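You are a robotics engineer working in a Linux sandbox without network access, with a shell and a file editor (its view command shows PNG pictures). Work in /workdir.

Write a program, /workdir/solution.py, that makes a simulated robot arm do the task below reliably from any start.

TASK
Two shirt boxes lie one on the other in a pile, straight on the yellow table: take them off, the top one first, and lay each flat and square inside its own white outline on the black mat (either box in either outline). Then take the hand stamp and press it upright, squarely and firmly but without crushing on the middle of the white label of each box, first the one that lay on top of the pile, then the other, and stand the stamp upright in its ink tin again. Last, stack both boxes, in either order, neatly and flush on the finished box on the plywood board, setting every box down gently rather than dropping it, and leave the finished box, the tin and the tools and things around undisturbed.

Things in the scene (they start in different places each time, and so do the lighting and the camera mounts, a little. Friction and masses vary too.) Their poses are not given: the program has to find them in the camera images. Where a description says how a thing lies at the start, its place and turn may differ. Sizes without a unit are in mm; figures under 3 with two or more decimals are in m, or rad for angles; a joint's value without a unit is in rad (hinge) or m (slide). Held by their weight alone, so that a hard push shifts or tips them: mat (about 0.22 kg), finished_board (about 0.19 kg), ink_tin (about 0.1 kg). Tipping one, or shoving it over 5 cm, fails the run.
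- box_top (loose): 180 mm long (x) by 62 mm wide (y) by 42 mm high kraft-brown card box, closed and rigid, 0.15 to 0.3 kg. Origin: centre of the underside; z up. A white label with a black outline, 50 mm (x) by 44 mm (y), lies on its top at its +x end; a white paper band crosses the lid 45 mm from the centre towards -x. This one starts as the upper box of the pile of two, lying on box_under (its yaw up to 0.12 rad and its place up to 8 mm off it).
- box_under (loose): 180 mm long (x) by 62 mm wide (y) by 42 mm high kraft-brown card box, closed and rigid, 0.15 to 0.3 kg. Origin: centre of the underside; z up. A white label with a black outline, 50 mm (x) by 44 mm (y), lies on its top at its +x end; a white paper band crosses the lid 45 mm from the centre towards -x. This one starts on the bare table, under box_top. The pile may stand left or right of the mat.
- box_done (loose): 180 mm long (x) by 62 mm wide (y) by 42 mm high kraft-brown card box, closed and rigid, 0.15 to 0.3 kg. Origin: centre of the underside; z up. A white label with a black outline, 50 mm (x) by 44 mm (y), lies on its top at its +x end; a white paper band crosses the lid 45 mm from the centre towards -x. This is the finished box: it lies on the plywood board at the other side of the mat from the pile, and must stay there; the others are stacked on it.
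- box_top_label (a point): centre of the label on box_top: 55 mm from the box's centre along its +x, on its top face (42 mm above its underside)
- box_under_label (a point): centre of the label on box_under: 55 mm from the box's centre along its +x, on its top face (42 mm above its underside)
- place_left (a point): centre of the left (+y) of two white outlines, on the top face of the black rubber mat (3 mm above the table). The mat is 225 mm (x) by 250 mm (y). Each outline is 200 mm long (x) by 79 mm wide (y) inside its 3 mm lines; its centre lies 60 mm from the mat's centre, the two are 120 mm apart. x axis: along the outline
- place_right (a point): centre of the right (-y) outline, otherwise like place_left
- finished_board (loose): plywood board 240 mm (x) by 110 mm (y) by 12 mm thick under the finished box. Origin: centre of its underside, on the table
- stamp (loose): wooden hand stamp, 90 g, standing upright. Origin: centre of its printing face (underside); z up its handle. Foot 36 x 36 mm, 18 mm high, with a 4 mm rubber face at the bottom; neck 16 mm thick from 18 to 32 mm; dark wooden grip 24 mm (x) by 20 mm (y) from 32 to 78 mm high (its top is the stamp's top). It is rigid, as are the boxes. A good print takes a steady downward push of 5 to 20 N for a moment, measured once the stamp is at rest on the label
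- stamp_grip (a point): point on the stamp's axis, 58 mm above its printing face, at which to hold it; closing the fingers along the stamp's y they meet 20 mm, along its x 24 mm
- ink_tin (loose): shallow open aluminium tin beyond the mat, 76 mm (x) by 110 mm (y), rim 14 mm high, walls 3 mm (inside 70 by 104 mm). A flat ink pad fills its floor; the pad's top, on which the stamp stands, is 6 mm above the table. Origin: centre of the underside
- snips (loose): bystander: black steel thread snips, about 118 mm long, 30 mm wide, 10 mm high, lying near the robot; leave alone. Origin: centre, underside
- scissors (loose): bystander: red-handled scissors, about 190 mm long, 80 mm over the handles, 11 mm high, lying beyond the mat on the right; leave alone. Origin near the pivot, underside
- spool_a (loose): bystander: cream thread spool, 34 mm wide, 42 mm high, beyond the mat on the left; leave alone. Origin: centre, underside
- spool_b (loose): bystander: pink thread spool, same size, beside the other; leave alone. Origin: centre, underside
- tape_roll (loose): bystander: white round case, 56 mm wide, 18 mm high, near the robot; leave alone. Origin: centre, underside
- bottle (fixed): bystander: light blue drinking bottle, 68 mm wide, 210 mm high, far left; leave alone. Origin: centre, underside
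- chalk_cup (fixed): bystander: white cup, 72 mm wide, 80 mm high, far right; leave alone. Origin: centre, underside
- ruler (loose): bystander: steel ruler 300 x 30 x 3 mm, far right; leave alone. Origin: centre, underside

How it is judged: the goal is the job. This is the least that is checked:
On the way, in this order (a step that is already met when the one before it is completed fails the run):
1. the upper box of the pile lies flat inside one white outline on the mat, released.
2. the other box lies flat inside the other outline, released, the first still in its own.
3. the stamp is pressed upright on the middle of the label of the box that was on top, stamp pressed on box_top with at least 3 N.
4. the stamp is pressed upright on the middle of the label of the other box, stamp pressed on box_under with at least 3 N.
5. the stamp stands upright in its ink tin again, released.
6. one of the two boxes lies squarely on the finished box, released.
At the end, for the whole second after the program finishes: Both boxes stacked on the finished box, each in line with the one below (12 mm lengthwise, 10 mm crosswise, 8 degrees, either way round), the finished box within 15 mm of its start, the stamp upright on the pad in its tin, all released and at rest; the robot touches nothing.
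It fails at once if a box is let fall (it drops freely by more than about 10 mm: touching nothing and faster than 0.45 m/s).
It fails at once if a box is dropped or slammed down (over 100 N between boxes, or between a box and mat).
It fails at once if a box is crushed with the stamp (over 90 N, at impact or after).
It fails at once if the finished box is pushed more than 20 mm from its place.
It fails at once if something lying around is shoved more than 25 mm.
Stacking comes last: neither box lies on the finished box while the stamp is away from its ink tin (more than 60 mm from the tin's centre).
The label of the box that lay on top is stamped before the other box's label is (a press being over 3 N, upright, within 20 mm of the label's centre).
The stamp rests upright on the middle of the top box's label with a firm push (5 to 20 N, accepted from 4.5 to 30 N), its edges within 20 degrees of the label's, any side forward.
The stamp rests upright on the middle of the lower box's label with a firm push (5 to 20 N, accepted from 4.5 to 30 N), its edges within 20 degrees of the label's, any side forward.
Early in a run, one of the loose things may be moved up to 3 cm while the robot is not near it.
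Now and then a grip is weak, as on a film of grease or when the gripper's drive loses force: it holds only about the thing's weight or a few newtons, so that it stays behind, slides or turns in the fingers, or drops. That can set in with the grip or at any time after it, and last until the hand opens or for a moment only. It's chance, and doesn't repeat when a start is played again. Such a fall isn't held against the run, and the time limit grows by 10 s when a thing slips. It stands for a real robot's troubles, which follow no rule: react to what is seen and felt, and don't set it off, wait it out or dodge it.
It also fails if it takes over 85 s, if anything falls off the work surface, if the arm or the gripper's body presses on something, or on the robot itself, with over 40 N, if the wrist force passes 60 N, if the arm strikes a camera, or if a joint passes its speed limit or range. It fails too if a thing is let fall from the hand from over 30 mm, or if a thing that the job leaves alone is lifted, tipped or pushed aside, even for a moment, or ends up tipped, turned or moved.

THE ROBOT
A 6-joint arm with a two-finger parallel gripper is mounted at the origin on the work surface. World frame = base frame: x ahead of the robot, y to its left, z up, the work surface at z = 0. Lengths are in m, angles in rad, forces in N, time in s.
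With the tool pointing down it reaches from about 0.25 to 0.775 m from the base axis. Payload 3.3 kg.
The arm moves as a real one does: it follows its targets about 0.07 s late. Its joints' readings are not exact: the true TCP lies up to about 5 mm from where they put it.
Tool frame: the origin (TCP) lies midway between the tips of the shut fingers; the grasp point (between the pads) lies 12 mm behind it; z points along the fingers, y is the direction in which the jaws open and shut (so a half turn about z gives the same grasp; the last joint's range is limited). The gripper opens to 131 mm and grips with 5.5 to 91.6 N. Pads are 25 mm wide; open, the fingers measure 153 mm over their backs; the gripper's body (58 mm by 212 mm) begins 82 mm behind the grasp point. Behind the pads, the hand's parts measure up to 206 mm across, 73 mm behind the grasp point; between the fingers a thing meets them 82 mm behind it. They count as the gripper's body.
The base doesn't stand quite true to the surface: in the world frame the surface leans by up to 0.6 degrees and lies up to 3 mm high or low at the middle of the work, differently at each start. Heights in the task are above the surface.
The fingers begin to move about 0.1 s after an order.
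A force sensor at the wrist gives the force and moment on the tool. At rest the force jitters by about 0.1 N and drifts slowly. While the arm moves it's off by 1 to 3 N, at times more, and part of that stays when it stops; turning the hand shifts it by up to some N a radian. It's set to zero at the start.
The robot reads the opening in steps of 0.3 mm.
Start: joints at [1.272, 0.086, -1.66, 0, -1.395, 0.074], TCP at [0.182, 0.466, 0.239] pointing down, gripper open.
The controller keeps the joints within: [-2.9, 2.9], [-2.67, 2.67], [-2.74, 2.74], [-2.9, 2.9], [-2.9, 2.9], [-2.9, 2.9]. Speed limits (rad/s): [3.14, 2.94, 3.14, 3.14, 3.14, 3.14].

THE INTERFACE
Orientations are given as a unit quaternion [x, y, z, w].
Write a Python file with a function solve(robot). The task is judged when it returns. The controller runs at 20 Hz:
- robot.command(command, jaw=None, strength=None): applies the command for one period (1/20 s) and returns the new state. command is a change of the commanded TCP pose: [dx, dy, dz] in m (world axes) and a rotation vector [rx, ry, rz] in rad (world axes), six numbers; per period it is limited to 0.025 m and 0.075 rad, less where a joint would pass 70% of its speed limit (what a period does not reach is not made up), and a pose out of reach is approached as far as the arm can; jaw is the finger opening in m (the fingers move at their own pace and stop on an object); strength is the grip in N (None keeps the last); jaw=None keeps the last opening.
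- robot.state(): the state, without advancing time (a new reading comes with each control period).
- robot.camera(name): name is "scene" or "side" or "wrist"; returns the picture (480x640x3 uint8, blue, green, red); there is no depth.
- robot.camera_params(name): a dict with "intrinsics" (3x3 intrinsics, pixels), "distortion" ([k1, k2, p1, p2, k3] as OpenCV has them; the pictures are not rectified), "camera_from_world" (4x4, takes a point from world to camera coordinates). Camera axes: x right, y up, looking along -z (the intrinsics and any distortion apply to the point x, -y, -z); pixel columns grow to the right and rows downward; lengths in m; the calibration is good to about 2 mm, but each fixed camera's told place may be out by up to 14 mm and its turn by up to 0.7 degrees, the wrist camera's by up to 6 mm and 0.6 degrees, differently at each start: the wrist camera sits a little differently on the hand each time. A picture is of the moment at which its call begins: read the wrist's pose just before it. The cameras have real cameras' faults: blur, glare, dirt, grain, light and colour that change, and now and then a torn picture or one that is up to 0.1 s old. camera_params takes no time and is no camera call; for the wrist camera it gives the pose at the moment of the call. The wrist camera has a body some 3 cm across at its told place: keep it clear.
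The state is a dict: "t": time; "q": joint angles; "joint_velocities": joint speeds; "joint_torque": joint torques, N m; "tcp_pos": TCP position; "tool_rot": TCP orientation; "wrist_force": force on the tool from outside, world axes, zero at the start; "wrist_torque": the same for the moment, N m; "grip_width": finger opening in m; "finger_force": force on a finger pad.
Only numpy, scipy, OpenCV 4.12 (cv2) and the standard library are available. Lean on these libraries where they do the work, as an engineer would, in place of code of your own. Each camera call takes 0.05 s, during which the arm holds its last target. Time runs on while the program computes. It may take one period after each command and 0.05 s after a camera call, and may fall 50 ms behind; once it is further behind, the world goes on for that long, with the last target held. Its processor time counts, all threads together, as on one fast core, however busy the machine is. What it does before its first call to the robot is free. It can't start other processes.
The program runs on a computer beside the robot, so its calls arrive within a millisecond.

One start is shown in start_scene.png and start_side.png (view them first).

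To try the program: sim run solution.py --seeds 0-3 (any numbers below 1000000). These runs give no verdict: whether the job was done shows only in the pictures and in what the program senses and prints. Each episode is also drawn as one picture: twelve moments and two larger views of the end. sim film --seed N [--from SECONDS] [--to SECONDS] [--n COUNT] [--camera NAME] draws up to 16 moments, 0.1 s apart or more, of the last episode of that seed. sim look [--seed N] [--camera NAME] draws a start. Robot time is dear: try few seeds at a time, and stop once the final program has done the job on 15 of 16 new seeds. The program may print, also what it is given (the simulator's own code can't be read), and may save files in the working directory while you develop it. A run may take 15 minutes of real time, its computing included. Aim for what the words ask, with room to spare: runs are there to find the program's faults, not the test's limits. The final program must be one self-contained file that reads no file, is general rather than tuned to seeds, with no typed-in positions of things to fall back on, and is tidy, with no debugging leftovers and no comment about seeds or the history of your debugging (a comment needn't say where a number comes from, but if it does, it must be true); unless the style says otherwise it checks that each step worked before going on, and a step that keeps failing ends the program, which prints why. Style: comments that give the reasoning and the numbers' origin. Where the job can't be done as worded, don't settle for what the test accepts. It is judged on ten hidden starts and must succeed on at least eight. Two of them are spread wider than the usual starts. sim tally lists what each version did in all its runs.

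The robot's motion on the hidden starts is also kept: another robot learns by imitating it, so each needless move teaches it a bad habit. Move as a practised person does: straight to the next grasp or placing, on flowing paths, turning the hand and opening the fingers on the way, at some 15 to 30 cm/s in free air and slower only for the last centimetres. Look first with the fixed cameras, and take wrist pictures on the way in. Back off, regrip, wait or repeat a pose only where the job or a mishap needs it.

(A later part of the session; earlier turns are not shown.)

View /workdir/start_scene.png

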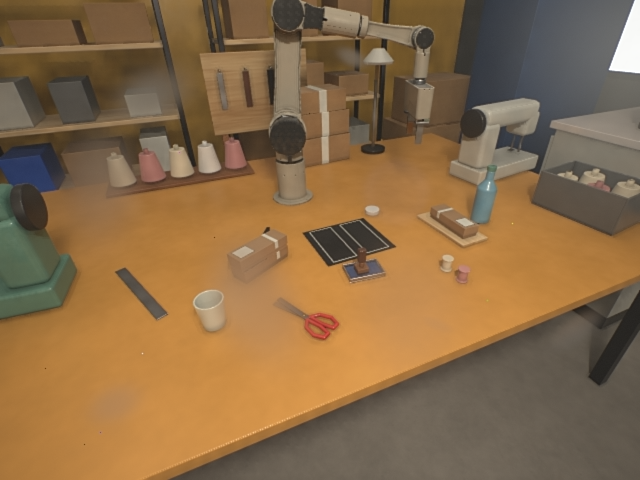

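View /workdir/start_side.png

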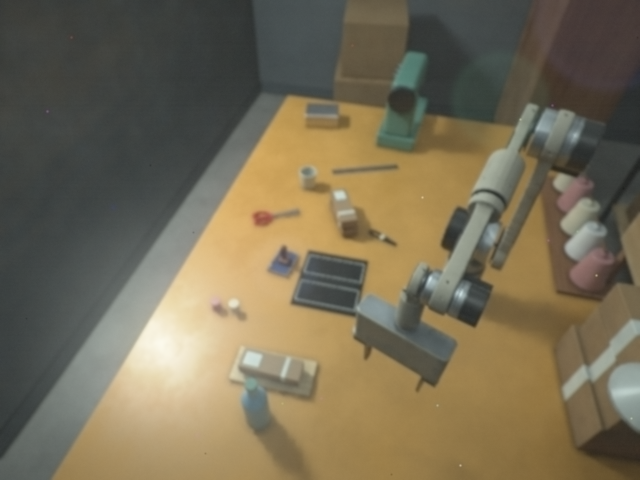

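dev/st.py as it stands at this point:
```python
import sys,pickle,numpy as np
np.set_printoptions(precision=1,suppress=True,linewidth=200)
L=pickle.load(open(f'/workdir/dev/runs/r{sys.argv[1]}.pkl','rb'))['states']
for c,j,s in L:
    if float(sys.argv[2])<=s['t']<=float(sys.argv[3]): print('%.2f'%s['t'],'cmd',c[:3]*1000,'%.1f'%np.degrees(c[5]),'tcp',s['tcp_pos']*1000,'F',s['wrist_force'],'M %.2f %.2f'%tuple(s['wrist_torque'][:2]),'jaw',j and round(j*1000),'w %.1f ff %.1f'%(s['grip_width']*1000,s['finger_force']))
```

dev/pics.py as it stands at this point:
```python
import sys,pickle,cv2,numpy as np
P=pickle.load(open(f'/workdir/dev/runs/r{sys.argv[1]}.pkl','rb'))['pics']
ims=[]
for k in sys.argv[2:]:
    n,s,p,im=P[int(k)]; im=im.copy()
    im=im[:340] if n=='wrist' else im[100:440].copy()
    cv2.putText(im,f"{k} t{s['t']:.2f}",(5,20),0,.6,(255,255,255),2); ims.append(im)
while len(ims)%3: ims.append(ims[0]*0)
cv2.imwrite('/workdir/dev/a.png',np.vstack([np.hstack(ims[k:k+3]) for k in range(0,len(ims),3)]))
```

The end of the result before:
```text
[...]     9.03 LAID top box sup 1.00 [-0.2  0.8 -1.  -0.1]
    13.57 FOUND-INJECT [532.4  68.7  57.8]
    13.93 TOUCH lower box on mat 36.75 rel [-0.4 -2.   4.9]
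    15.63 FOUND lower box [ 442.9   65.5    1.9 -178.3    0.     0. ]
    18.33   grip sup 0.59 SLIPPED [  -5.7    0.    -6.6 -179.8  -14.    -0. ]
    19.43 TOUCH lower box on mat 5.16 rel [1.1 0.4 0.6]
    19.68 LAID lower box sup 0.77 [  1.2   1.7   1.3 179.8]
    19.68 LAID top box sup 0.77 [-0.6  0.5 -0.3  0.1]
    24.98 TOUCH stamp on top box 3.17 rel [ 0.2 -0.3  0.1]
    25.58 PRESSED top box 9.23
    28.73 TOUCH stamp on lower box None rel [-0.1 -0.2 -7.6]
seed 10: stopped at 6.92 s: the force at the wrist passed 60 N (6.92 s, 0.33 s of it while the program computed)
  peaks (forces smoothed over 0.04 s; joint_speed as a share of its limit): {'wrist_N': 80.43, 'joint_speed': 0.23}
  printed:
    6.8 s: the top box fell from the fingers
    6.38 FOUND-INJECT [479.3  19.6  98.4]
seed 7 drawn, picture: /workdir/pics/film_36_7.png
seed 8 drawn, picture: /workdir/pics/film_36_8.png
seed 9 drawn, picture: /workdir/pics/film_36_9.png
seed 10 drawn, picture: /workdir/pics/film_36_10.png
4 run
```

```bash
cd /workdir && for s in 10 8; do echo == $s; cut -c1-200 dev/runs/r$s.txt | sed -n '4,$p'; done;  python3 dev/st.py 10 6.3 7; python3 dev/pics.py 8 $(grep PIC dev/runs/r8.txt | awk '$1>14 {print $3}' | head -6)
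```

View /workdir/dev/a.png

```text
== 10
0.48 survey 
    mat [462.4  -4.    3.   -3.2] 
    top box [ 580.  -242.    42.   -26.1] 
    finished box [540. 386.  12.   0.] 
    ink tin [636.9 -25.    0.    0. ] 
 [[ 511.6  572.4   34.   170. ]
 [ 511.6  572.4   18.   210. ]
 [ 633.2 -436.    36.    80. ]] [-2.8  3.4 -1.  -0.   0.   0. ]
3.08 PIC 3 wrist
3.08   sight top box False score 0.69 sup 0.84 [ 577.  -268.3   42.4  -26.6    0.     0. ] -> [ 576.8 -266.8   42.6  -26.4] hand [491.3 -87.5 153.7  -5.5] v [ 139.6 -248.4  -36.5]
3.28 PIC 4 wrist
3.28   sight top box True score 0.66 sup 0.78 [ 577.1 -267.7   43.9  -26.5   -0.    -0. ] -> [ 576.8 -266.4   43.5  -26.4] hand [ 518.6 -135.1  146.5  -11.9] v [ 154.7 -270.3  -30.9]
3.83 PIC 5 wrist
3.83   sight top box True score 0.78 sup 0.94 [ 577.5 -267.1   40.5  -26.6    0.    -0. ] -> [ 577.3 -266.6   41.6  -26.4] hand [ 575.3 -262.2  123.3  -25.9] v [  27.1 -113.4  -98.7]
4.73 PIC 6 wrist
4.73 CLOSED top box ff 18.00 61.98 sup 0.91 [  1.3   0.9 -10.9  -0.1  -0.    0. ] expected [  0.4   0.2 -10.7   0.   -0.   -0. ]
6.28 PIC 7 wrist
6.28   grip sup 0.82  [  1.3   0.9 -10.9  -0.1  -0.    0. ]
6.28   sight mat False score 0.68 sup 1.00 [476.7 -43.9   3.4  -2.5   0.    0. ] -> [477.  -45.1   3.6  -2.6] hand [490.7 -13.3 113.1  -8.2] v [-80.8 261.2 -48.6]
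6.38 FOUND-INJECT [479.3  19.6  98.4]
6.48 PIC 8 wrist
6.48   grip sup 0.94  [  1.3   0.9 -10.9  -0.1  -0.    0. ]
6.48   sight mat True score 0.71 sup 1.00 [476.8 -43.9   3.5  -2.5   0.   -0. ] -> [477.  -45.    3.8  -2.6] hand [476.4  29.7  92.1  -4.7] v [ -56.6  203.3 -126. ]
6.78 MISHAP in touch_down the top box fell from the fingers
6.78 MISHAP in lay the top box fell from the fingers
== 8
0.46 survey 
    mat [504.  -97.6   3.    3.2] 
    top box [374.  286.4  42.  -36. ] 
    finished box [ 464.  -387.6   12.   -27.9] 
    ink tin [ 692.5 -139.6    0.   -10.1] 
 [[ 502.   598.    34.   170. ]
 [ 502.   598.    18.   210. ]
 [ 617.2 -476.    36.    80. ]] [-1.   2.1  0.4  0.   0.   0. ]
1.26 PIC 3 wrist
1.31   sight top box False score 0.65 sup 0.81 [357.7 297.9  46.2 -33.5   0.    0. ] -> [357.7 299.1  46.5 -33.2] hand [237.7 413.2 205.6  37.8] v [ 119.  -108.9  -67.1]
1.46 PIC 4 wrist
1.46   sight top box True score 0.81 sup 0.86 [357.4 298.1  45.9 -33.5   0.    0. ] -> [357.5 298.9  46.3 -33.2] hand [252.5 400.6 197.9  29.6] v [ 95.7 -45.4 -30.1]
2.46 PIC 5 wrist
2.46   sight top box True score 0.79 sup 0.82 [357.9 301.9  43.4 -33.4  -0.   -0. ] -> [357.5 301.6  44.5 -33.2] hand [355.7 303.5 130.5 -31.5] v [  60.8  -48.5 -105.5]
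3.41 PIC 6 wrist
3.41 CLOSED top box ff 18.00 61.98 sup 0.66 [ -0.   -0.2 -12.   -0.3   0.1  -0. ] expected [ -0.1  -0.2 -11.5   0.    0.1   0. ]
3.86 MISHAP in touch_down the top box stayed behind
3.86 MISHAP in lay the top box stayed behind
4.01 PIC 7 wrist
4.01   sight top box False score 0.41 sup 0.87 [355.5 299.3  45.3 -33.2  -0.   -0. ] -> [355.5 299.4  44.7 -33.2] hand [357.8 298.3 104.8 -32.7] v [ 10.2 -18.5 120.7]
4.21 PIC 8 wrist
4.21   sight top box True score 0.87 sup 0.80 [355.6 299.6  43.2 -33.4   0.    0. ] -> [355.6 299.5  43.7 -33.3] hand [357.4 297.7 117.5 -33.1] v [-9.8 -9.3 72.8]
5.01 FOUND-INJECT [355.4 299.1  56.6]
5.51 PIC 9 wrist
5.51 CLOSED top box ff 17.99 61.98 sup 0.68 [  0.3  -0.3 -11.4  -0.3   0.   -0. ] expected [  0.   -0.2 -11.3  -0.    0.    0. ]
7.21 PIC 10 wrist
7.21   grip sup 0.93  [  0.3  -0.3 -11.4  -0.3   0.   -0. ]
7.21   sight mat False score 0.76 sup 0.94 [504.5 -84.6   7.6   1.5   0.    0. ] -> [503.8 -83.4   7.7   1.3] hand [450.7   8.2  87.4  -9.1] v [  92.3 -273.   -21.5]
7.41 PIC 11 wrist
7.41   grip sup 0.88  [  0.3  -0.3 -11.4  -0.3   0.   -0. ]
7.41   sight mat True score 0.72 sup 1.00 [505.1 -85.    6.4   1.5   0.   -0. ] -> [504.3 -83.5   6.9   1.4] hand [468.1 -43.8  83.2  -4.9] v [  99.6 -294.1  -19.8]
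7.86 PIC 12 wrist
7.86   grip sup 0.97  [  0.3  -0.3 -11.4  -0.3   0.   -0. ]
7.86   sight mat True score 0.76 sup 1.00 [505.1 -83.7   4.6   1.3   0.   -0. ] -> [504.6 -83.3   6.3   1.3] hand [ 505.1 -140.1   61.2    1.6] v [  35.8  -77.7 -120.8]
9.16 TOUCH top box on mat 9.22 rel [ 0.2  0.2 -1.8]
9.41 PIC 13 wrist
9.41 LAID top box sup 1.00 [-1.3  1.3 -0.9 -0.3]
11.36 PIC 14 wrist
11.36   sight lower box False score 0.54 sup 0.84 [355.8 302.4   0.4 -38.6  -0.   -0. ] -> [356.  301.    0.3 -38.4] hand [383.7 224.7  86.5 -28. ] v [-88.7 276.7  18.7]
11.56 PIC 15 wrist
11.56   sight lower box True score 0.82 sup 0.91 [356.1 302.5   0.9 -38.9  -0.   -0. ] -> [356.3 301.1   0.6 -38.6] hand [366.8 275.1  89.  -32.5] v [-91.7 266.3  12.3]
11.76 PIC 16 wrist
11.76   sight lower box True score 0.78 sup 0.88 [356.2 302.2   0.7 -38.9  -0.   -0. ] -> [356.3 301.9   0.7 -38.7] hand [357.4 300.   88.  -37.4] v [-36.1  42.  -20.2]
12.81 PIC 17 wrist
12.81 CLOSED lower box ff 18.00 61.98 sup 0.74 [  0.   -0.4 -10.7  -0.2   0.   -0. ] expected [  0.1  -0.2 -11.3   0.    0.    0. ]
13.61 FOUND-INJECT [383.9 246.4  72.8]
14.06 PIC 18 wrist
14.11   grip sup 0.08  [  0.   -0.4 -10.7  -0.2   0.   -0. ]
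14.11   sight mat True score 0.79 sup 0.99 [504.7 -83.9   8.6   1.6   0.    0. ] -> [505.7 -84.1   5.4   1.6] hand [428.8 141.8  72.5 -17.8] v [ 108.9 -269.6    1.7]
14.16 MISHAP in touch_down the lower box fell from the fingers
14.16 MISHAP in lay the lower box fell from the fingers
15.36 PIC 19 wrist
15.60 FOUND lower box [396.3 158.7   1.9 -35.1   0.    0. ]
15.75 PIC 20 wrist
15.75   sight lower box True score 0.88 sup 0.99 [396.3 158.7   1.9 -35.1   0.    0. ] -> [396.3 158.7   1.9 -35.1] hand [421.3 118.4 190.9  -7.2] v [-0.5  0.6 -1.3]
16.30 PIC 21 wrist
16.30   sight lower box True score 0.87 sup 0.90 [397.2 160.3   0.4 -35.1  -0.    0. ] -> [396.6 158.9   1.9 -35. ] hand [400.7 153.7  99.5 -31.9] v [ -41.2   71.8 -216. ]
16.80 MISHAP in pick the fingers met something on the way down to the lower box
16.80 MISHAP in lay the fingers met something on the way down to the lower box
18.05 PIC 22 wrist
18.26 MISHAP in find the lower box is not to be seen the right way up
18.41 PIC 23 wrist
18.62 MISHAP in find the lower box is not to be seen the right way up
6.33 cmd [-5.8 16.5 -9.6] 1.2 tcp [481.8   9.5 104. ] F [ 0.6 -1.3 -2.3] M -0.36 0.22 jaw 57 w 62.0 ff 18.0
6.38 cmd [-3.   8.4 -6.3] 0.8 tcp [479.3  19.6  98.4] F [ 2.1  1.  -3.2] M 0.00 0.03 jaw 57 w 62.0 ff 18.0
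6.43 cmd [-1.7  4.7 -7.4] 1.0 tcp [476.4  29.7  92.1] F [ 0.6  3.2 -1.9] M 0.28 0.08 jaw 64 w 62.0 ff 18.0
6.53 cmd [ 1.7 -5.1 -4.4] 0.7 tcp [471.9  37.7  81.9] F [-1.   3.6 -3.5] M 0.22 0.29 jaw 64 w 62.8 ff 1.1
6.58 cmd [ 2.1 -6.1 -2.1] 0.3 tcp [473.   35.3  78.7] F [1.1 3.8 0.4] M 0.14 0.04 jaw 64 w 63.4 ff 0.0
6.63 cmd [ 1.9 -5.5 -2.6] 0.2 tcp [474.1  29.9  74.9] F [ 2.1  2.6 -0.4] M 0.01 0.04 jaw 57 w 63.4 ff 0.0
6.68 cmd [ 1.2 -3.5 -3.9] 0.1 tcp [475.2  23.8  71.3] F [ 1.8 -0.2 -0.3] M -0.11 0.07 jaw 57 w 63.4 ff 0.0
6.73 cmd [ 0.5 -1.4 -5.4] 0.0 tcp [477.1  19.   67.5] F [1.7 0.1 0.7] M -0.14 0.02 jaw 57 w 59.7 ff 0.0
6.78 cmd [ 0.1 -0.3 -6.6] 0.0 tcp [479.2  16.2  62.8] F [ 1.2 -0.1  0.9] M -0.13 0.04 jaw 57 w 58.0 ff 0.0
6.83 cmd [ 0.  -0.  -7.1] 0.0 tcp [481.6  15.2  57.3] F [2.  0.9 1.4] M -0.06 -0.04 jaw 92 w 57.4 ff 0.0
6.88 cmd [-0.   0.  -6.4] 0.0 tcp [482.5  15.1  50.4] F [2.4 1.3 0.8] M -0.04 -0.04 jaw 92 w 57.2 ff 0.0
```

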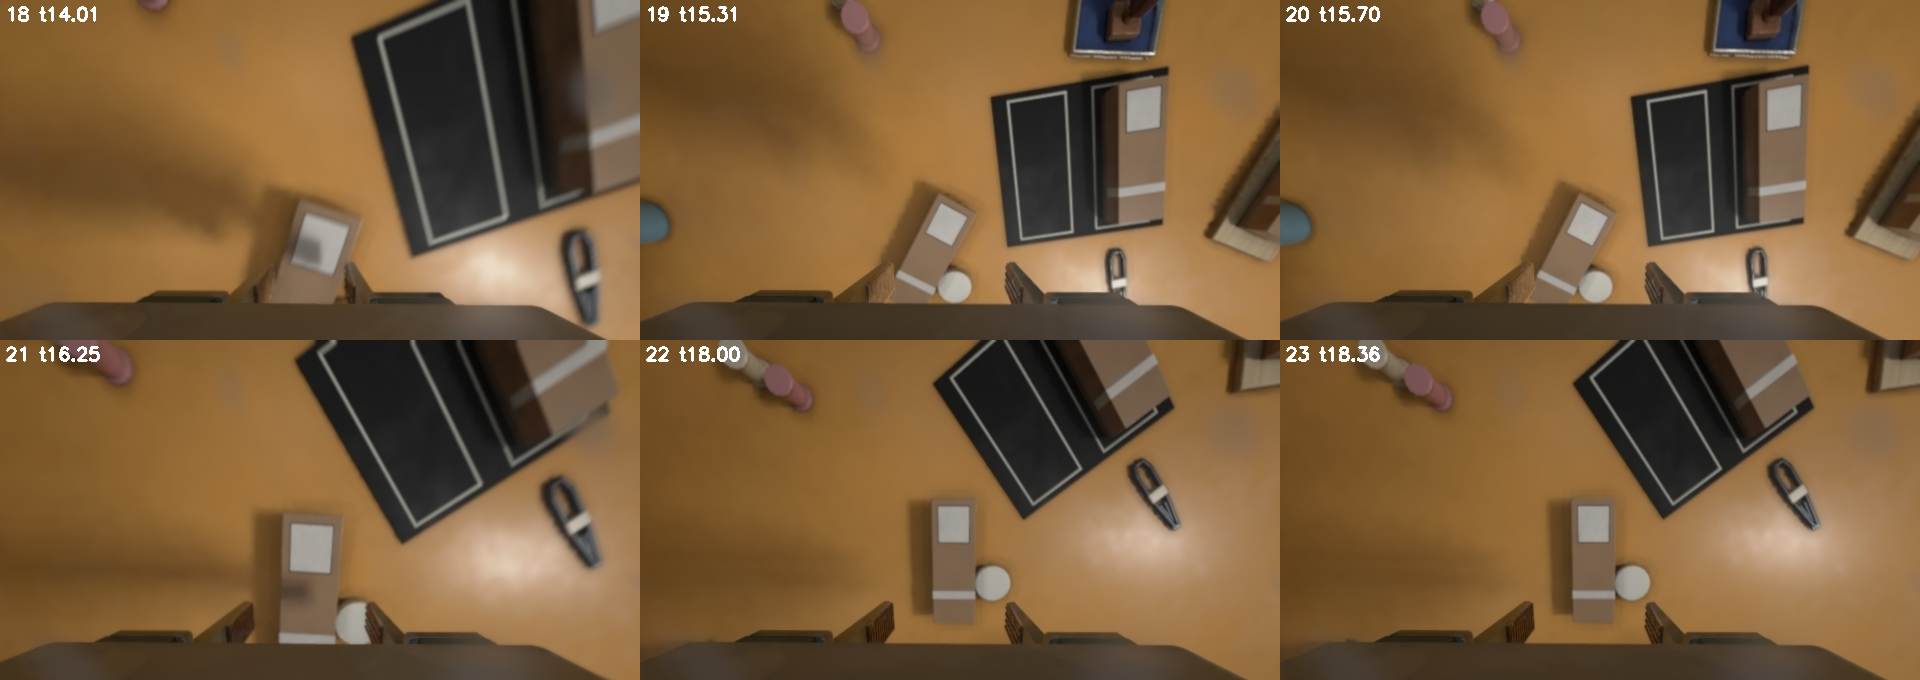

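```bash
cd /workdir && cut -c1-200 dev/runs/r9.txt | awk '$1>12.5';  python3 dev/st.py 9 26.5 30.4; python3 dev/pics.py 9 $(grep PIC dev/runs/r9.txt | awk '$1>24 {print $3}' | head -9)
```

View /workdir/dev/a.png

```text
    mat [508.8  24.    3.    3.2] 
    top box [516. 360.  42.  18.] 
    finished box [ 480.  -240.    12.     9.9] 
    ink tin [687.5 112.2   0.   10.1] 
 [[ 450.8  569.2   34.   170. ]
 [ 450.8  569.2   18.   210. ]
 [ 681.2 -447.2   36.    80. ]] [ 0.5 -2.8  2.3  0.   0.   0. ]
12.88 PIC 18 wrist
12.88   grip sup 0.92  [  0.2   0.4 -10.7  -0.2  -0.    0. ]
12.88   sight mat True score 0.51 sup 1.00 [527.   -2.1   4.1   0.7   0.    0. ] -> [530.9   9.7   3.7   1.4] hand [522.5 245.6  73.1  16.6] v [  10.9 -293.4   -2. ]
13.57 PIC 19 wrist
13.57   grip sup 0.89  [  0.2   0.4 -10.7  -0.2  -0.    0. ]
13.57   sight mat True score 0.51 sup 1.00 [531.5  10.2   3.7   1.7   0.   -0. ] -> [531.1  10.    3.7   1.8] hand [531.4  70.8  64.8   1.7] v [ 27.4 -91.3 -77. ]
13.57 FOUND-INJECT [532.4  68.7  57.8]
13.93 TOUCH lower box on mat 36.75 rel [-0.4 -2.   4.9]
14.18 PIC 20 wrist
14.18 MISHAP in lay the lower box is not where it was set down
15.38 PIC 21 wrist
15.63 FOUND lower box [ 442.9   65.5    1.9 -178.3    0.     0. ]
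15.78 PIC 22 wrist
15.78   sight lower box True score 0.71 sup 0.88 [ 442.7   65.5    1.8 -178.4    0.     0. ] -> [ 442.8   65.5    1.9 -178.3] hand [508.7  67.4 190.6   2. ] v [0.1 0.1 0. ]
16.33 PIC 23 wrist
16.33   sight lower box True score 0.43 sup 0.75 [ 443.7   64.5    6.9 -178.3   -0.    -0. ] -> [ 443.1   65.2    1.9 -178.3] hand [449.   65.7  94.8   1.7] v [-109.4   -2.7 -209.6]
17.33 PIC 24 wrist
17.33 CLOSED lower box ff 18.01 61.98 sup 0.67 [  -0.2    0.   -11.5 -179.8   -0.    -0. ] expected [ -0.4  -0.6 -11.5 180.   -0.   -0. ]
17.73 PIC 25 wrist
17.78   grip sup 0.45  [  -0.2    0.   -11.5 -179.8   -0.    -0. ]
17.78   sight mat True score 0.35 sup 0.50 [534.2  10.7   5.3   1.8   0.   -0. ] -> [531.4  10.1   3.7   1.8] hand [437.9  64.6  29.7   1.7] v [-19.9  -4.6 150.2]
18.33 PIC 26 wrist
18.33   grip sup 0.59 SLIPPED [  -5.7    0.    -6.6 -179.8  -14.    -0. ]
18.33   sight mat True score 0.35 sup 1.00 [531.8  10.2   3.7   1.9   0.   -0. ] -> [532.   10.4   3.7   1.7] hand [524.7  71.4  66.6   1.7] v [131.9   4.2 -85.3]
19.43 TOUCH lower box on mat 5.16 rel [1.1 0.4 0.6]
19.68 PIC 27 wrist
19.68 LAID lower box sup 0.77 [  1.2   1.7   1.3 179.8]
19.68 LAID top box sup 0.77 [-0.6  0.5 -0.3  0.1]
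19.83 PIC 28 wrist
19.83   sight ink tin None score 0.26 sup 0.04 [732.7 121.5   1.4  28.6   0.    0. ] -> [687.5 112.2   0.   10.1] hand [535.7  71.   11.9   1.6] v [-0.1  0.1 -0. ]
19.83   sight stamp None score 0.41 sup 0.08 [686.3 113.    6.    8.5   0.    0. ] -> [687.5 112.2   6.   10.1] hand [535.7  71.   11.9   1.6] v [-0.1  0.1 -0. ]
20.03 PIC 29 wrist
20.03   sight ink tin None score 0.25 sup 0.04 [733.2 118.    4.7  26.9   0.    0. ] -> [687.5 112.2   0.   10.1] hand [530.6  69.1  18.8   1.7] v [-47.3 -17.5  99.4]
20.03   sight stamp None score 0.41 sup 0.15 [686.1 117.5   6.    7.7   0.    0. ] -> [687.5 112.2   6.   10.1] hand [530.6  69.1  18.8   1.7] v [-47.3 -17.5  99.4]
20.23 PIC 30 wrist
20.23   sight ink tin None score 0.24 sup 0.24 [692.4 107.7   1.5   1.8   0.    0. ] -> [687.5 112.2   0.   10.1] hand [536.   71.5  54.3   2.2] v [ 47.8  25.8 190.7]
20.23   sight stamp None score 0.48 sup 0.06 [724.4 102.5   6.  -17.9   0.    0. ] -> [687.5 112.2   6.   10.1] hand [536.   71.5  54.3   2.2] v [ 47.8  25.8 190.7]
20.43 PIC 31 wrist
20.43   sight ink tin False score 0.40 sup 0.47 [703.8 103.2 -24.9   2.1   0.    0. ] -> [702.9 102.7 -25.2   2. ] hand [572.9  84.2  85.3   4.4] v [239.4  74.7 119.5]
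20.43   sight stamp None score 0.50 sup 0.33 [706.8  96.3 -19.2   2.6  -0.1   0. ] -> [702.9 102.7 -19.2   2. ] hand [572.9  84.2  85.3   4.4] v [239.4  74.7 119.5]
20.63 PIC 32 wrist
20.63   sight ink tin None score 0.52 sup 0.23 [737.4  90.  -18.5   7.2   0.    0. ] -> [702.9 102.7 -25.2   2. ] hand [624.5  97.9 101.3   6.7] v [242.4  66.8  75. ]
20.63   sight stamp None score 0.49 sup 0.29 [738.3 107.5 -19.2  20.2   0.    0. ] -> [702.9 102.7 -19.2   2. ] hand [624.5  97.9 101.3   6.7] v [242.4  66.8  75. ]
20.83 PIC 33 wrist
20.83   sight ink tin False score 0.59 sup 0.69 [720.   91.   -2.4  -7.8   0.    0. ] -> [702.9 102.7 -25.2   2. ] hand [677.  105.7  99.6   5. ] v [238.6  16.9 -55.8]
20.83   sight stamp None score 0.44 sup 0.28 [731.7 104.1 -19.2   9.6   0.    0. ] -> [702.9 102.7 -19.2   2. ] hand [677.  105.7  99.6   5. ] v [238.6  16.9 -55.8]
21.03 PIC 34 wrist
21.03   sight ink tin True score 0.60 sup 0.84 [719.9  91.1  -1.3  -7.6   0.    0. ] -> [719.6  91.1  -1.5  -7.6] hand [702.6 105.9  86.3   2.6] v [ 30.   -3.8 -27.7]
21.03   sight stamp False score 0.47 sup 0.88 [731.3 105.8   4.5  11.5   0.    0. ] -> [731.2 105.9   4.7  11.5] hand [702.6 105.9  86.3   2.6] v [ 30.   -3.8 -27.7]
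21.23 PIC 35 wrist
21.23   sight ink tin True score 0.64 sup 0.86 [719.9  91.1  -1.1  -7.6  -0.1   0. ] -> [719.8  91.1  -1.4  -7.6] hand [702.3 104.6  87.4   2.3] v [-11.5 -10.6  14.2]
21.23   sight stamp True score 0.37 sup 0.94 [731.3 105.7   4.6  12.9  -0.   -0. ] -> [731.3 105.8   4.6  12.2] hand [702.3 104.6  87.4   2.3] v [-11.5 -10.6  14.2]
22.38 PIC 36 wrist
22.38 CLOSED stamp ff 17.92 24.05 sup 0.94 [  0.2   0.  -46.1   0.   -0.    0. ] expected [  0.2  -0.2 -46.1   0.   -0.   -0. ]
23.78 PIC 37 wrist
23.78   sight top box True score 0.37 sup 0.90 [532.3 -49.3   2.6   1.8   0.    0. ] -> [533.  -49.2   2.6   1.9] hand [595.4 -39.7 125.4   2.4] v [-133.7 -140.9   -0.2]
23.98 PIC 38 wrist
23.98   grip sup 1.00  [  0.2   0.  -46.1   0.   -0.    0. ]
23.98   sight top box True score 0.37 sup 0.75 [532.5 -49.5   2.6   1.9  -0.    0. ] -> [532.9 -49.2   2.6   1.9] hand [589.6 -47.8 124.5   1.9] v [15.4 -0.8 -8.4]
24.98 TOUCH stamp on top box 3.17 rel [ 0.2 -0.3  0.1]
25.58 PRESSED top box 9.23
25.58 CLOSED stamp ff 17.91 24.05 sup 0.75 [  0.2   0.  -46.1   0.   -0.    0. ] expected [  2.4  -0.1 -12.3   0.   -0.3  -0. ]
25.73 PIC 39 wrist
25.73   sight lower box True score 0.64 sup 0.61 [ 526.6   76.2   -0.4 -179.2    0.     0. ] -> [ 530.5   72.4    4.3 -178.8] hand [587.8 -47.8  90.7   1.9] v [ 0.2 -0.   0.4]
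26.68 PIC 40 wrist
26.68   grip sup 0.38  [  0.2   0.  -46.1   0.   -0.    0. ]
26.68   sight lower box True score 0.49 sup 0.74 [ 528.8   71.3    6.7 -178.1   -0.    -0. ] -> [ 530.4   72.2    4.3 -178.6] hand [479.5  68.3 117.5   1.4] v [-87.3 103.  -67. ]
28.73 TOUCH stamp on lower box None rel [-0.1 -0.2 -7.6]
28.88 MISHAP in press the stamp gave way in the fingers on the lower box
30.33 MISHAP in pick the fingers closed to 15 mm on the stamp
30.33 MISHAP in press the fingers closed to 15 mm on the stamp
31.33 PIC 41 wrist
31.40 MISHAP in find the stamp is not to be seen the right way up
31.55 PIC 42 wrist
31.61 MISHAP in find the stamp is not to be seen the right way up
26.53 cmd [-6.1  6.4 -2.7] -0.0 tcp [490.3  56.  122.7] F [-2.7 -1.6  1.2] M 0.11 0.09 jaw 19 w 24.1 ff 17.9
26.58 cmd [-4.   4.2 -4.1] -0.0 tcp [483.8  63.2 120.8] F [-3.7 -0.5 -0.2] M 0.14 0.12 jaw 19 w 24.1 ff 17.9
26.63 cmd [-2.6  2.7 -7.4] -0.0 tcp [479.5  68.3 117.5] F [-3.5 -0.4  0.7] M 0.13 0.14 jaw 19 w 24.1 ff 17.9
26.73 cmd [-0.4  0.4 -6. ] 0.0 tcp [475.6  72.3 108.6] F [-3.7 -1.5 -1.4] M 0.06 0.13 jaw 19 w 24.1 ff 17.9
26.78 cmd [-0.  -0.  -2.3] 0.0 tcp [476.   72.4 105.1] F [-2.8 -2.  -1.3] M 0.02 0.02 jaw 19 w 24.1 ff 17.9
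26.83 cmd [-0.  -0.1 -1.2] 0.0 tcp [476.4  72.5 101.4] F [-1.8 -2.  -1.9] M 0.02 -0.05 jaw 19 w 24.1 ff 17.9
26.88 cmd [-0.  -0.1 -0.5] 0.0 tcp [476.   72.4  98.6] F [-1.7 -1.5 -1.3] M 0.03 -0.01 jaw 19 w 24.1 ff 17.9
26.93 cmd [-0.  -0.1 -0.4] 0.0 tcp [475.5  72.3  97.1] F [-2.4 -1.9 -1.3] M 0.02 0.00 jaw 19 w 24.1 ff 17.9
26.98 cmd [-0.  -0.1 -0.3] 0.0 tcp [475.4  72.2  96.5] F [-2.5 -1.8 -0.9] M 0.01 0.01 jaw 19 w 24.1 ff 17.9
27.03 cmd [-0.  -0.  -0.3] 0.0 tcp [475.5  72.3  96.3] F [-2.3 -1.9 -0.7] M 0.02 -0.01 jaw 19 w 24.1 ff 17.9
27.08 cmd [-0.  -0.  -0.3] 0.0 tcp [475.6  72.3  96.1] F [-2.1 -2.  -0.8] M 0.02 -0.00 jaw 19 w 24.1 ff 17.9
27.13 cmd [ 0.   0.  -0.4] 0.0 tcp [475.6  72.3  95.9] F [-2.3 -2.  -0.8] M 0.01 -0.01 jaw 19 w 24.1 ff 17.9
27.18 cmd [ 0.   0.  -0.3] 0.0 tcp [475.6  72.3  95.5] F [-2.1 -1.8 -0.8] M 0.04 0.01 jaw 19 w 24.1 ff 17.9
27.23 cmd [ 0.   0.  -0.3] 0.0 tcp [475.5  72.1  95.1] F [-2.3 -1.7 -0.7] M 0.01 -0.00 jaw 19 w 24.1 ff 17.9
27.28 cmd [ 0.   0.  -0.3] 0.0 tcp [475.4  71.9  94.6] F [-2.3 -1.9 -0.9] M 0.02 -0.01 jaw 19 w 24.1 ff 17.9
27.33 cmd [ 0.   0.  -0.3] 0.0 tcp [475.3  71.7  94.1] F [-2.4 -1.9 -0.8] M 0.01 -0.00 jaw 19 w 24.1 ff 17.9
27.38 cmd [ 0.   0.  -0.3] 0.0 tcp [475.3  71.6  93.6] F [-2.1 -2.  -0.8] M 0.01 -0.00 jaw 19 w 24.1 ff 17.9
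27.43 cmd [ 0.   0.  -0.3] 0.0 tcp [475.3  71.4  93.2] F [-2.1 -2.  -1. ] M 0.01 -0.00 jaw 19 w 24.1 ff 17.9
27.48 cmd [ 0.   0.  -0.3] 0.0 tcp [475.2  71.4  92.8] F [-2.1 -1.9 -0.8] M 0.01 -0.01 jaw 19 w 24.1 ff 17.9
27.53 cmd [ 0.   0.  -0.3] 0.0 tcp [475.2  71.3  92.5] F [-2.  -2.  -0.9] M 0.01 -0.01 jaw 19 w 24.1 ff 17.9
27.58 cmd [ 0.   0.  -0.4] 0.0 tcp [475.2  71.2  92.1] F [-2.1 -1.9 -0.9] M 0.02 -0.01 jaw 19 w 24.1 ff 17.9
27.63 cmd [ 0.   0.  -0.3] 0.0 tcp [475.2  71.2  91.7] F [-2.2 -1.9 -0.8] M 0.01 -0.01 jaw 19 w 24.1 ff 17.9
27.68 cmd [ 0.   0.  -0.3] 0.0 tcp [475.2  71.2  91.4] F [-2.1 -1.8 -1. ] M 0.01 -0.01 jaw 19 w 24.1 ff 17.9
27.73 cmd [ 0.   0.  -0.3] 0.0 tcp [475.2  71.2  91. ] F [-2.2 -1.8 -0.9] M 0.01 -0.01 jaw 19 w 24.1 ff 17.9
27.78 cmd [ 0.   0.  -0.3] 0.0 tcp [475.2  71.2  90.7] F [-2.2 -1.8 -1.1] M 0.00 -0.00 jaw 19 w 24.1 ff 17.9
27.83 cmd [ 0.   0.  -0.4] 0.0 tcp [475.2  71.2  90.3] F [-2.2 -2.1 -0.9] M 0.01 -0.01 jaw 19 w 24.1 ff 17.9
27.88 cmd [ 0.   0.  -0.3] 0.0 tcp [475.2  71.2  90. ] F [-2.2 -2.  -1.1] M 0.01 -0.00 jaw 19 w 24.1 ff 17.9
27.93 cmd [ 0.   0.  -0.4] 0.0 tcp [475.2  71.2  89.6] F [-2.3 -2.  -1. ] M 0.02 -0.00 jaw 19 w 24.1 ff 17.9
27.98 cmd [ 0.   0.  -0.3] 0.0 tcp [475.2  71.2  89.3] F [-2.2 -2.1 -0.9] M 0.00 -0.00 jaw 19 w 24.1 ff 17.9
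28.03 cmd [ 0.   0.  -0.3] 0.0 tcp [475.2  71.2  88.9] F [-2.4 -1.9 -1.1] M 0.01 -0.01 jaw 19 w 24.1 ff 17.9
28.08 cmd [ 0.   0.  -0.3] 0.0 tcp [475.2  71.2  88.6] F [-2.4 -2.  -1. ] M 0.00 -0.01 jaw 19 w 24.1 ff 17.9
28.13 cmd [ 0.   0.  -0.3] 0.0 tcp [475.2  71.2  88.2] F [-2.4 -2.1 -0.9] M 0.00 -0.01 jaw 19 w 24.1 ff 17.9
28.18 cmd [ 0.   0.  -0.4] 0.0 tcp [475.2  71.2  87.8] F [-2.4 -1.9 -0.9] M 0.01 -0.02 jaw 19 w 24.1 ff 17.9
28.23 cmd [ 0.   0.  -0.3] 0.0 tcp [475.2  71.2  87.5] F [-2.3 -2.  -1.1] M 0.01 -0.01 jaw 19 w 24.1 ff 17.9
28.28 cmd [ 0.   0.  -0.3] 0.0 tcp [475.2  71.2  87.2] F [-2.2 -2.  -1. ] M 0.02 -0.01 jaw 19 w 24.1 ff 17.9
28.33 cmd [ 0.   0.  -0.4] 0.0 tcp [475.2  71.2  86.8] F [-2.1 -1.9 -1. ] M 0.01 -0.01 jaw 19 w 24.1 ff 17.9
28.38 cmd [ 0.   0.  -0.3] 0.0 tcp [475.2  71.2  86.5] F [-2.1 -1.9 -0.9] M 0.01 -0.01 jaw 19 w 24.1 ff 17.9
28.43 cmd [ 0.   0.  -0.3] 0.0 tcp [475.2  71.1  86.1] F [-2.2 -1.8 -0.7] M 0.02 -0.01 jaw 19 w 24.1 ff 17.9
28.48 cmd [ 0.   0.  -0.3] 0.0 tcp [475.3  71.1  85.8] F [-2.2 -2.  -0.7] M 0.01 -0.02 jaw 19 w 24.1 ff 17.9
28.53 cmd [ 0.   0.  -0.3] 0.0 tcp [475.2  71.   85.4] F [-2.2 -2.1 -1. ] M 0.01 -0.01 jaw 19 w 24.1 ff 17.9
28.58 cmd [ 0.   0.  -0.2] 0.0 tcp [475.2  71.   85.2] F [-2.1 -1.9 -1.2] M 0.02 -0.01 jaw 19 w 24.1 ff 17.9
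28.63 cmd [ 0.   0.  -0.1] 0.0 tcp [475.2  71.   84.9] F [-2.1 -1.8 -1.1] M 0.01 0.00 jaw 19 w 24.1 ff 17.9
28.68 cmd [ 0.   0.  -0.1] 0.0 tcp [475.2  71.   84.8] F [-2.2 -1.9 -1.1] M 0.01 -0.01 jaw 19 w 24.1 ff 17.9
28.73 cmd [ 0.  0. -0.] 0.0 tcp [475.2  71.   84.7] F [-2.2 -1.9 -1. ] M 0.02 -0.00 jaw 19 w 24.1 ff 17.9
28.78 cmd [ 0.  0. -0.] 0.0 tcp [475.2  71.   84.7] F [-2.1 -1.8 -0.9] M 0.02 -0.00 jaw 54 w 24.1 ff 17.9
28.83 cmd [0. 0. 0.] 0.0 tcp [475.2  71.   84.7] F [-2.2 -1.8 -1. ] M 0.01 -0.01 jaw 54 w 24.1 ff 17.9
28.88 cmd [0. 0. 0.] 0.0 tcp [475.2  71.   84.7] F [-2.3 -2.  -0.2] M 0.01 -0.02 jaw 54 w 29.1 ff 0.0
28.93 cmd [0.  0.  0.1] -0.0 tcp [475.2  71.   84.7] F [-2.3 -2.  -0.2] M 0.00 -0.01 jaw 54 w 38.5 ff 0.0
28.98 cmd [0.  0.  0.4] -0.0 tcp [475.3  70.9  84.7] F [-2.5 -2.4 -0.5] M -0.03 0.00 jaw 54 w 48.1 ff 0.0
29.03 cmd [0. 0. 1.] -0.0 tcp [475.3  70.9  84.7] F [-2.2 -1.9 -0.2] M 0.01 -0.00 jaw 54 w 52.1 ff 0.0
29.08 cmd [0.1 0.  1.5] -0.0 tcp [475.3  70.9  84.7] F [-2.1 -1.8 -0.1] M 0.02 -0.01 jaw 54 w 53.2 ff 0.0
29.13 cmd [0.1 0.  1.7] -0.0 tcp [475.1  70.9  84.7] F [-1.4 -1.8 -0.1] M 0.03 -0.08 jaw 54 w 53.8 ff 0.0
29.18 cmd [0.1 0.  1.5] -0.0 tcp [473.9  70.6  85. ] F [-2.3 -1.8 -0.6] M 0.00 0.02 jaw 54 w 54.1 ff 0.0
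29.23 cmd [0.  0.  1.1] -0.0 tcp [473.   70.4  86.2] F [-2.7 -2.1 -0.4] M 0.00 0.04 jaw 54 w 54.1 ff 0.0
29.28 cmd [0.  0.  0.5] -0.0 tcp [473.3  70.5  88.1] F [-2.5 -2.1 -0.2] M 0.01 -0.00 jaw 54 w 54.1 ff 0.0
29.33 cmd [0.  0.  0.1] -0.0 tcp [474.2  70.7  89.8] F [-2.7 -2.3 -0.3] M 0.01 -0.02 jaw 54 w 54.1 ff 0.0
29.38 cmd [0. 0. 0.] -0.0 tcp [474.9  70.8  91. ] F [-1.9 -1.8  0.4] M 0.02 -0.02 jaw 15 w 54.1 ff 0.0
29.43 cmd [0. 0. 0.] 0.0 tcp [475.3  70.9  91.6] F [-2.1 -2.  -0. ] M 0.02 -0.02 jaw 15 w 54.1 ff 0.0
29.48 cmd [0. 0. 0.] 0.0 tcp [475.3  70.9  91.8] F [-2.2 -2.  -0.2] M 0.01 -0.02 jaw 15 w 49.0 ff 0.0
29.53 cmd [0. 0. 0.] 0.0 tcp [475.3  70.9  91.9] F [-2.3 -1.9 -0.2] M 0.02 -0.02 jaw 15 w 39.6 ff 0.0
29.58 cmd [0. 0. 0.] 0.0 tcp [475.3  70.9  92. ] F [-2.2 -2.2 -0.1] M 0.01 -0.01 jaw 15 w 28.6 ff 0.0
29.63 cmd [0. 0. 0.] 0.0 tcp [475.3  70.9  92.1] F [-2.2 -2.  -0.1] M 0.00 -0.00 jaw 15 w 19.8 ff 0.0
29.68 cmd [0. 0. 0.] 0.0 tcp [475.4  71.   92.2] F [-2.3 -2.1 -0. ] M 0.02 -0.02 jaw 15 w 16.7 ff 0.0
29.73 cmd [0. 0. 0.] 0.0 tcp [475.5  71.   92.3] F [-2.4 -1.9 -0. ] M 0.01 -0.01 jaw 15 w 15.6 ff 0.0
29.78 cmd [0. 0. 0.] 0.0 tcp [475.5  71.   92.4] F [-2.2 -1.9 -0.1] M 0.01 -0.01 jaw 15 w 15.3 ff 0.0
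29.83 cmd [0. 0. 0.] 0.0 tcp [475.6  71.   92.5] F [-2.3 -2.  -0.1] M 0.02 -0.01 jaw 15 w 15.0 ff 0.0
29.88 cmd [0. 0. 0.] 0.0 tcp [475.6  71.   92.6] F [-2.3 -2.  -0.2] M 0.01 -0.01 jaw 15 w 15.0 ff 0.0
29.93 cmd [0. 0. 0.] 0.0 tcp [475.6  71.   92.6] F [-2.3 -1.9 -0. ] M 0.02 -0.01 jaw 15 w 15.0 ff 0.0
29.98 cmd [0. 0. 0.] 0.0 tcp [475.6  71.   92.6] F [-2.3 -1.8 -0.1] M 0.01 -0.00 jaw 15 w 15.0 ff 0.0
30.03 cmd [0. 0. 0.] 0.0 tcp [475.6  71.   92.6] F [-2.2 -1.9 -0.2] M 0.00 -0.02 jaw 15 w 15.0 ff 0.0
30.08 cmd [0. 0. 0.] 0.0 tcp [475.6  71.   92.6] F [-2.3 -2.  -0.2] M 0.00 -0.02 jaw 15 w 15.0 ff 0.0
30.13 cmd [0. 0. 0.] 0.0 tcp [475.6  71.   92.7] F [-2.3 -1.9 -0.3] M 0.03 -0.01 jaw 15 w 15.0 ff 0.0
30.18 cmd [0. 0. 0.] 0.0 tcp [475.6  71.   92.7] F [-2.2 -1.9 -0.2] M 0.00 -0.02 jaw 15 w 15.0 ff 0.0
30.23 cmd [0. 0. 0.] 0.0 tcp [475.6  71.   92.7] F [-2.2 -2.  -0.2] M 0.01 -0.01 jaw 15 w 15.0 ff 0.0
30.28 cmd [0. 0. 0.] 0.0 tcp [475.6  71.   92.7] F [-2.1 -1.9 -0.1] M 0.02 -0.02 jaw 15 w 15.0 ff 0.0
30.33 cmd [0. 0. 0.] 0.0 tcp [475.6  71.   92.7] F [-2.2 -1.9 -0.2] M 0.01 -0.02 jaw 15 w 15.0 ff 0.0
30.38 cmd [0.  0.  0.1] 0.0 tcp [475.6  71.   92.7] F [-2.2 -2.  -0.2] M 0.00 -0.02 jaw 54 w 15.0 ff 0.0
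```

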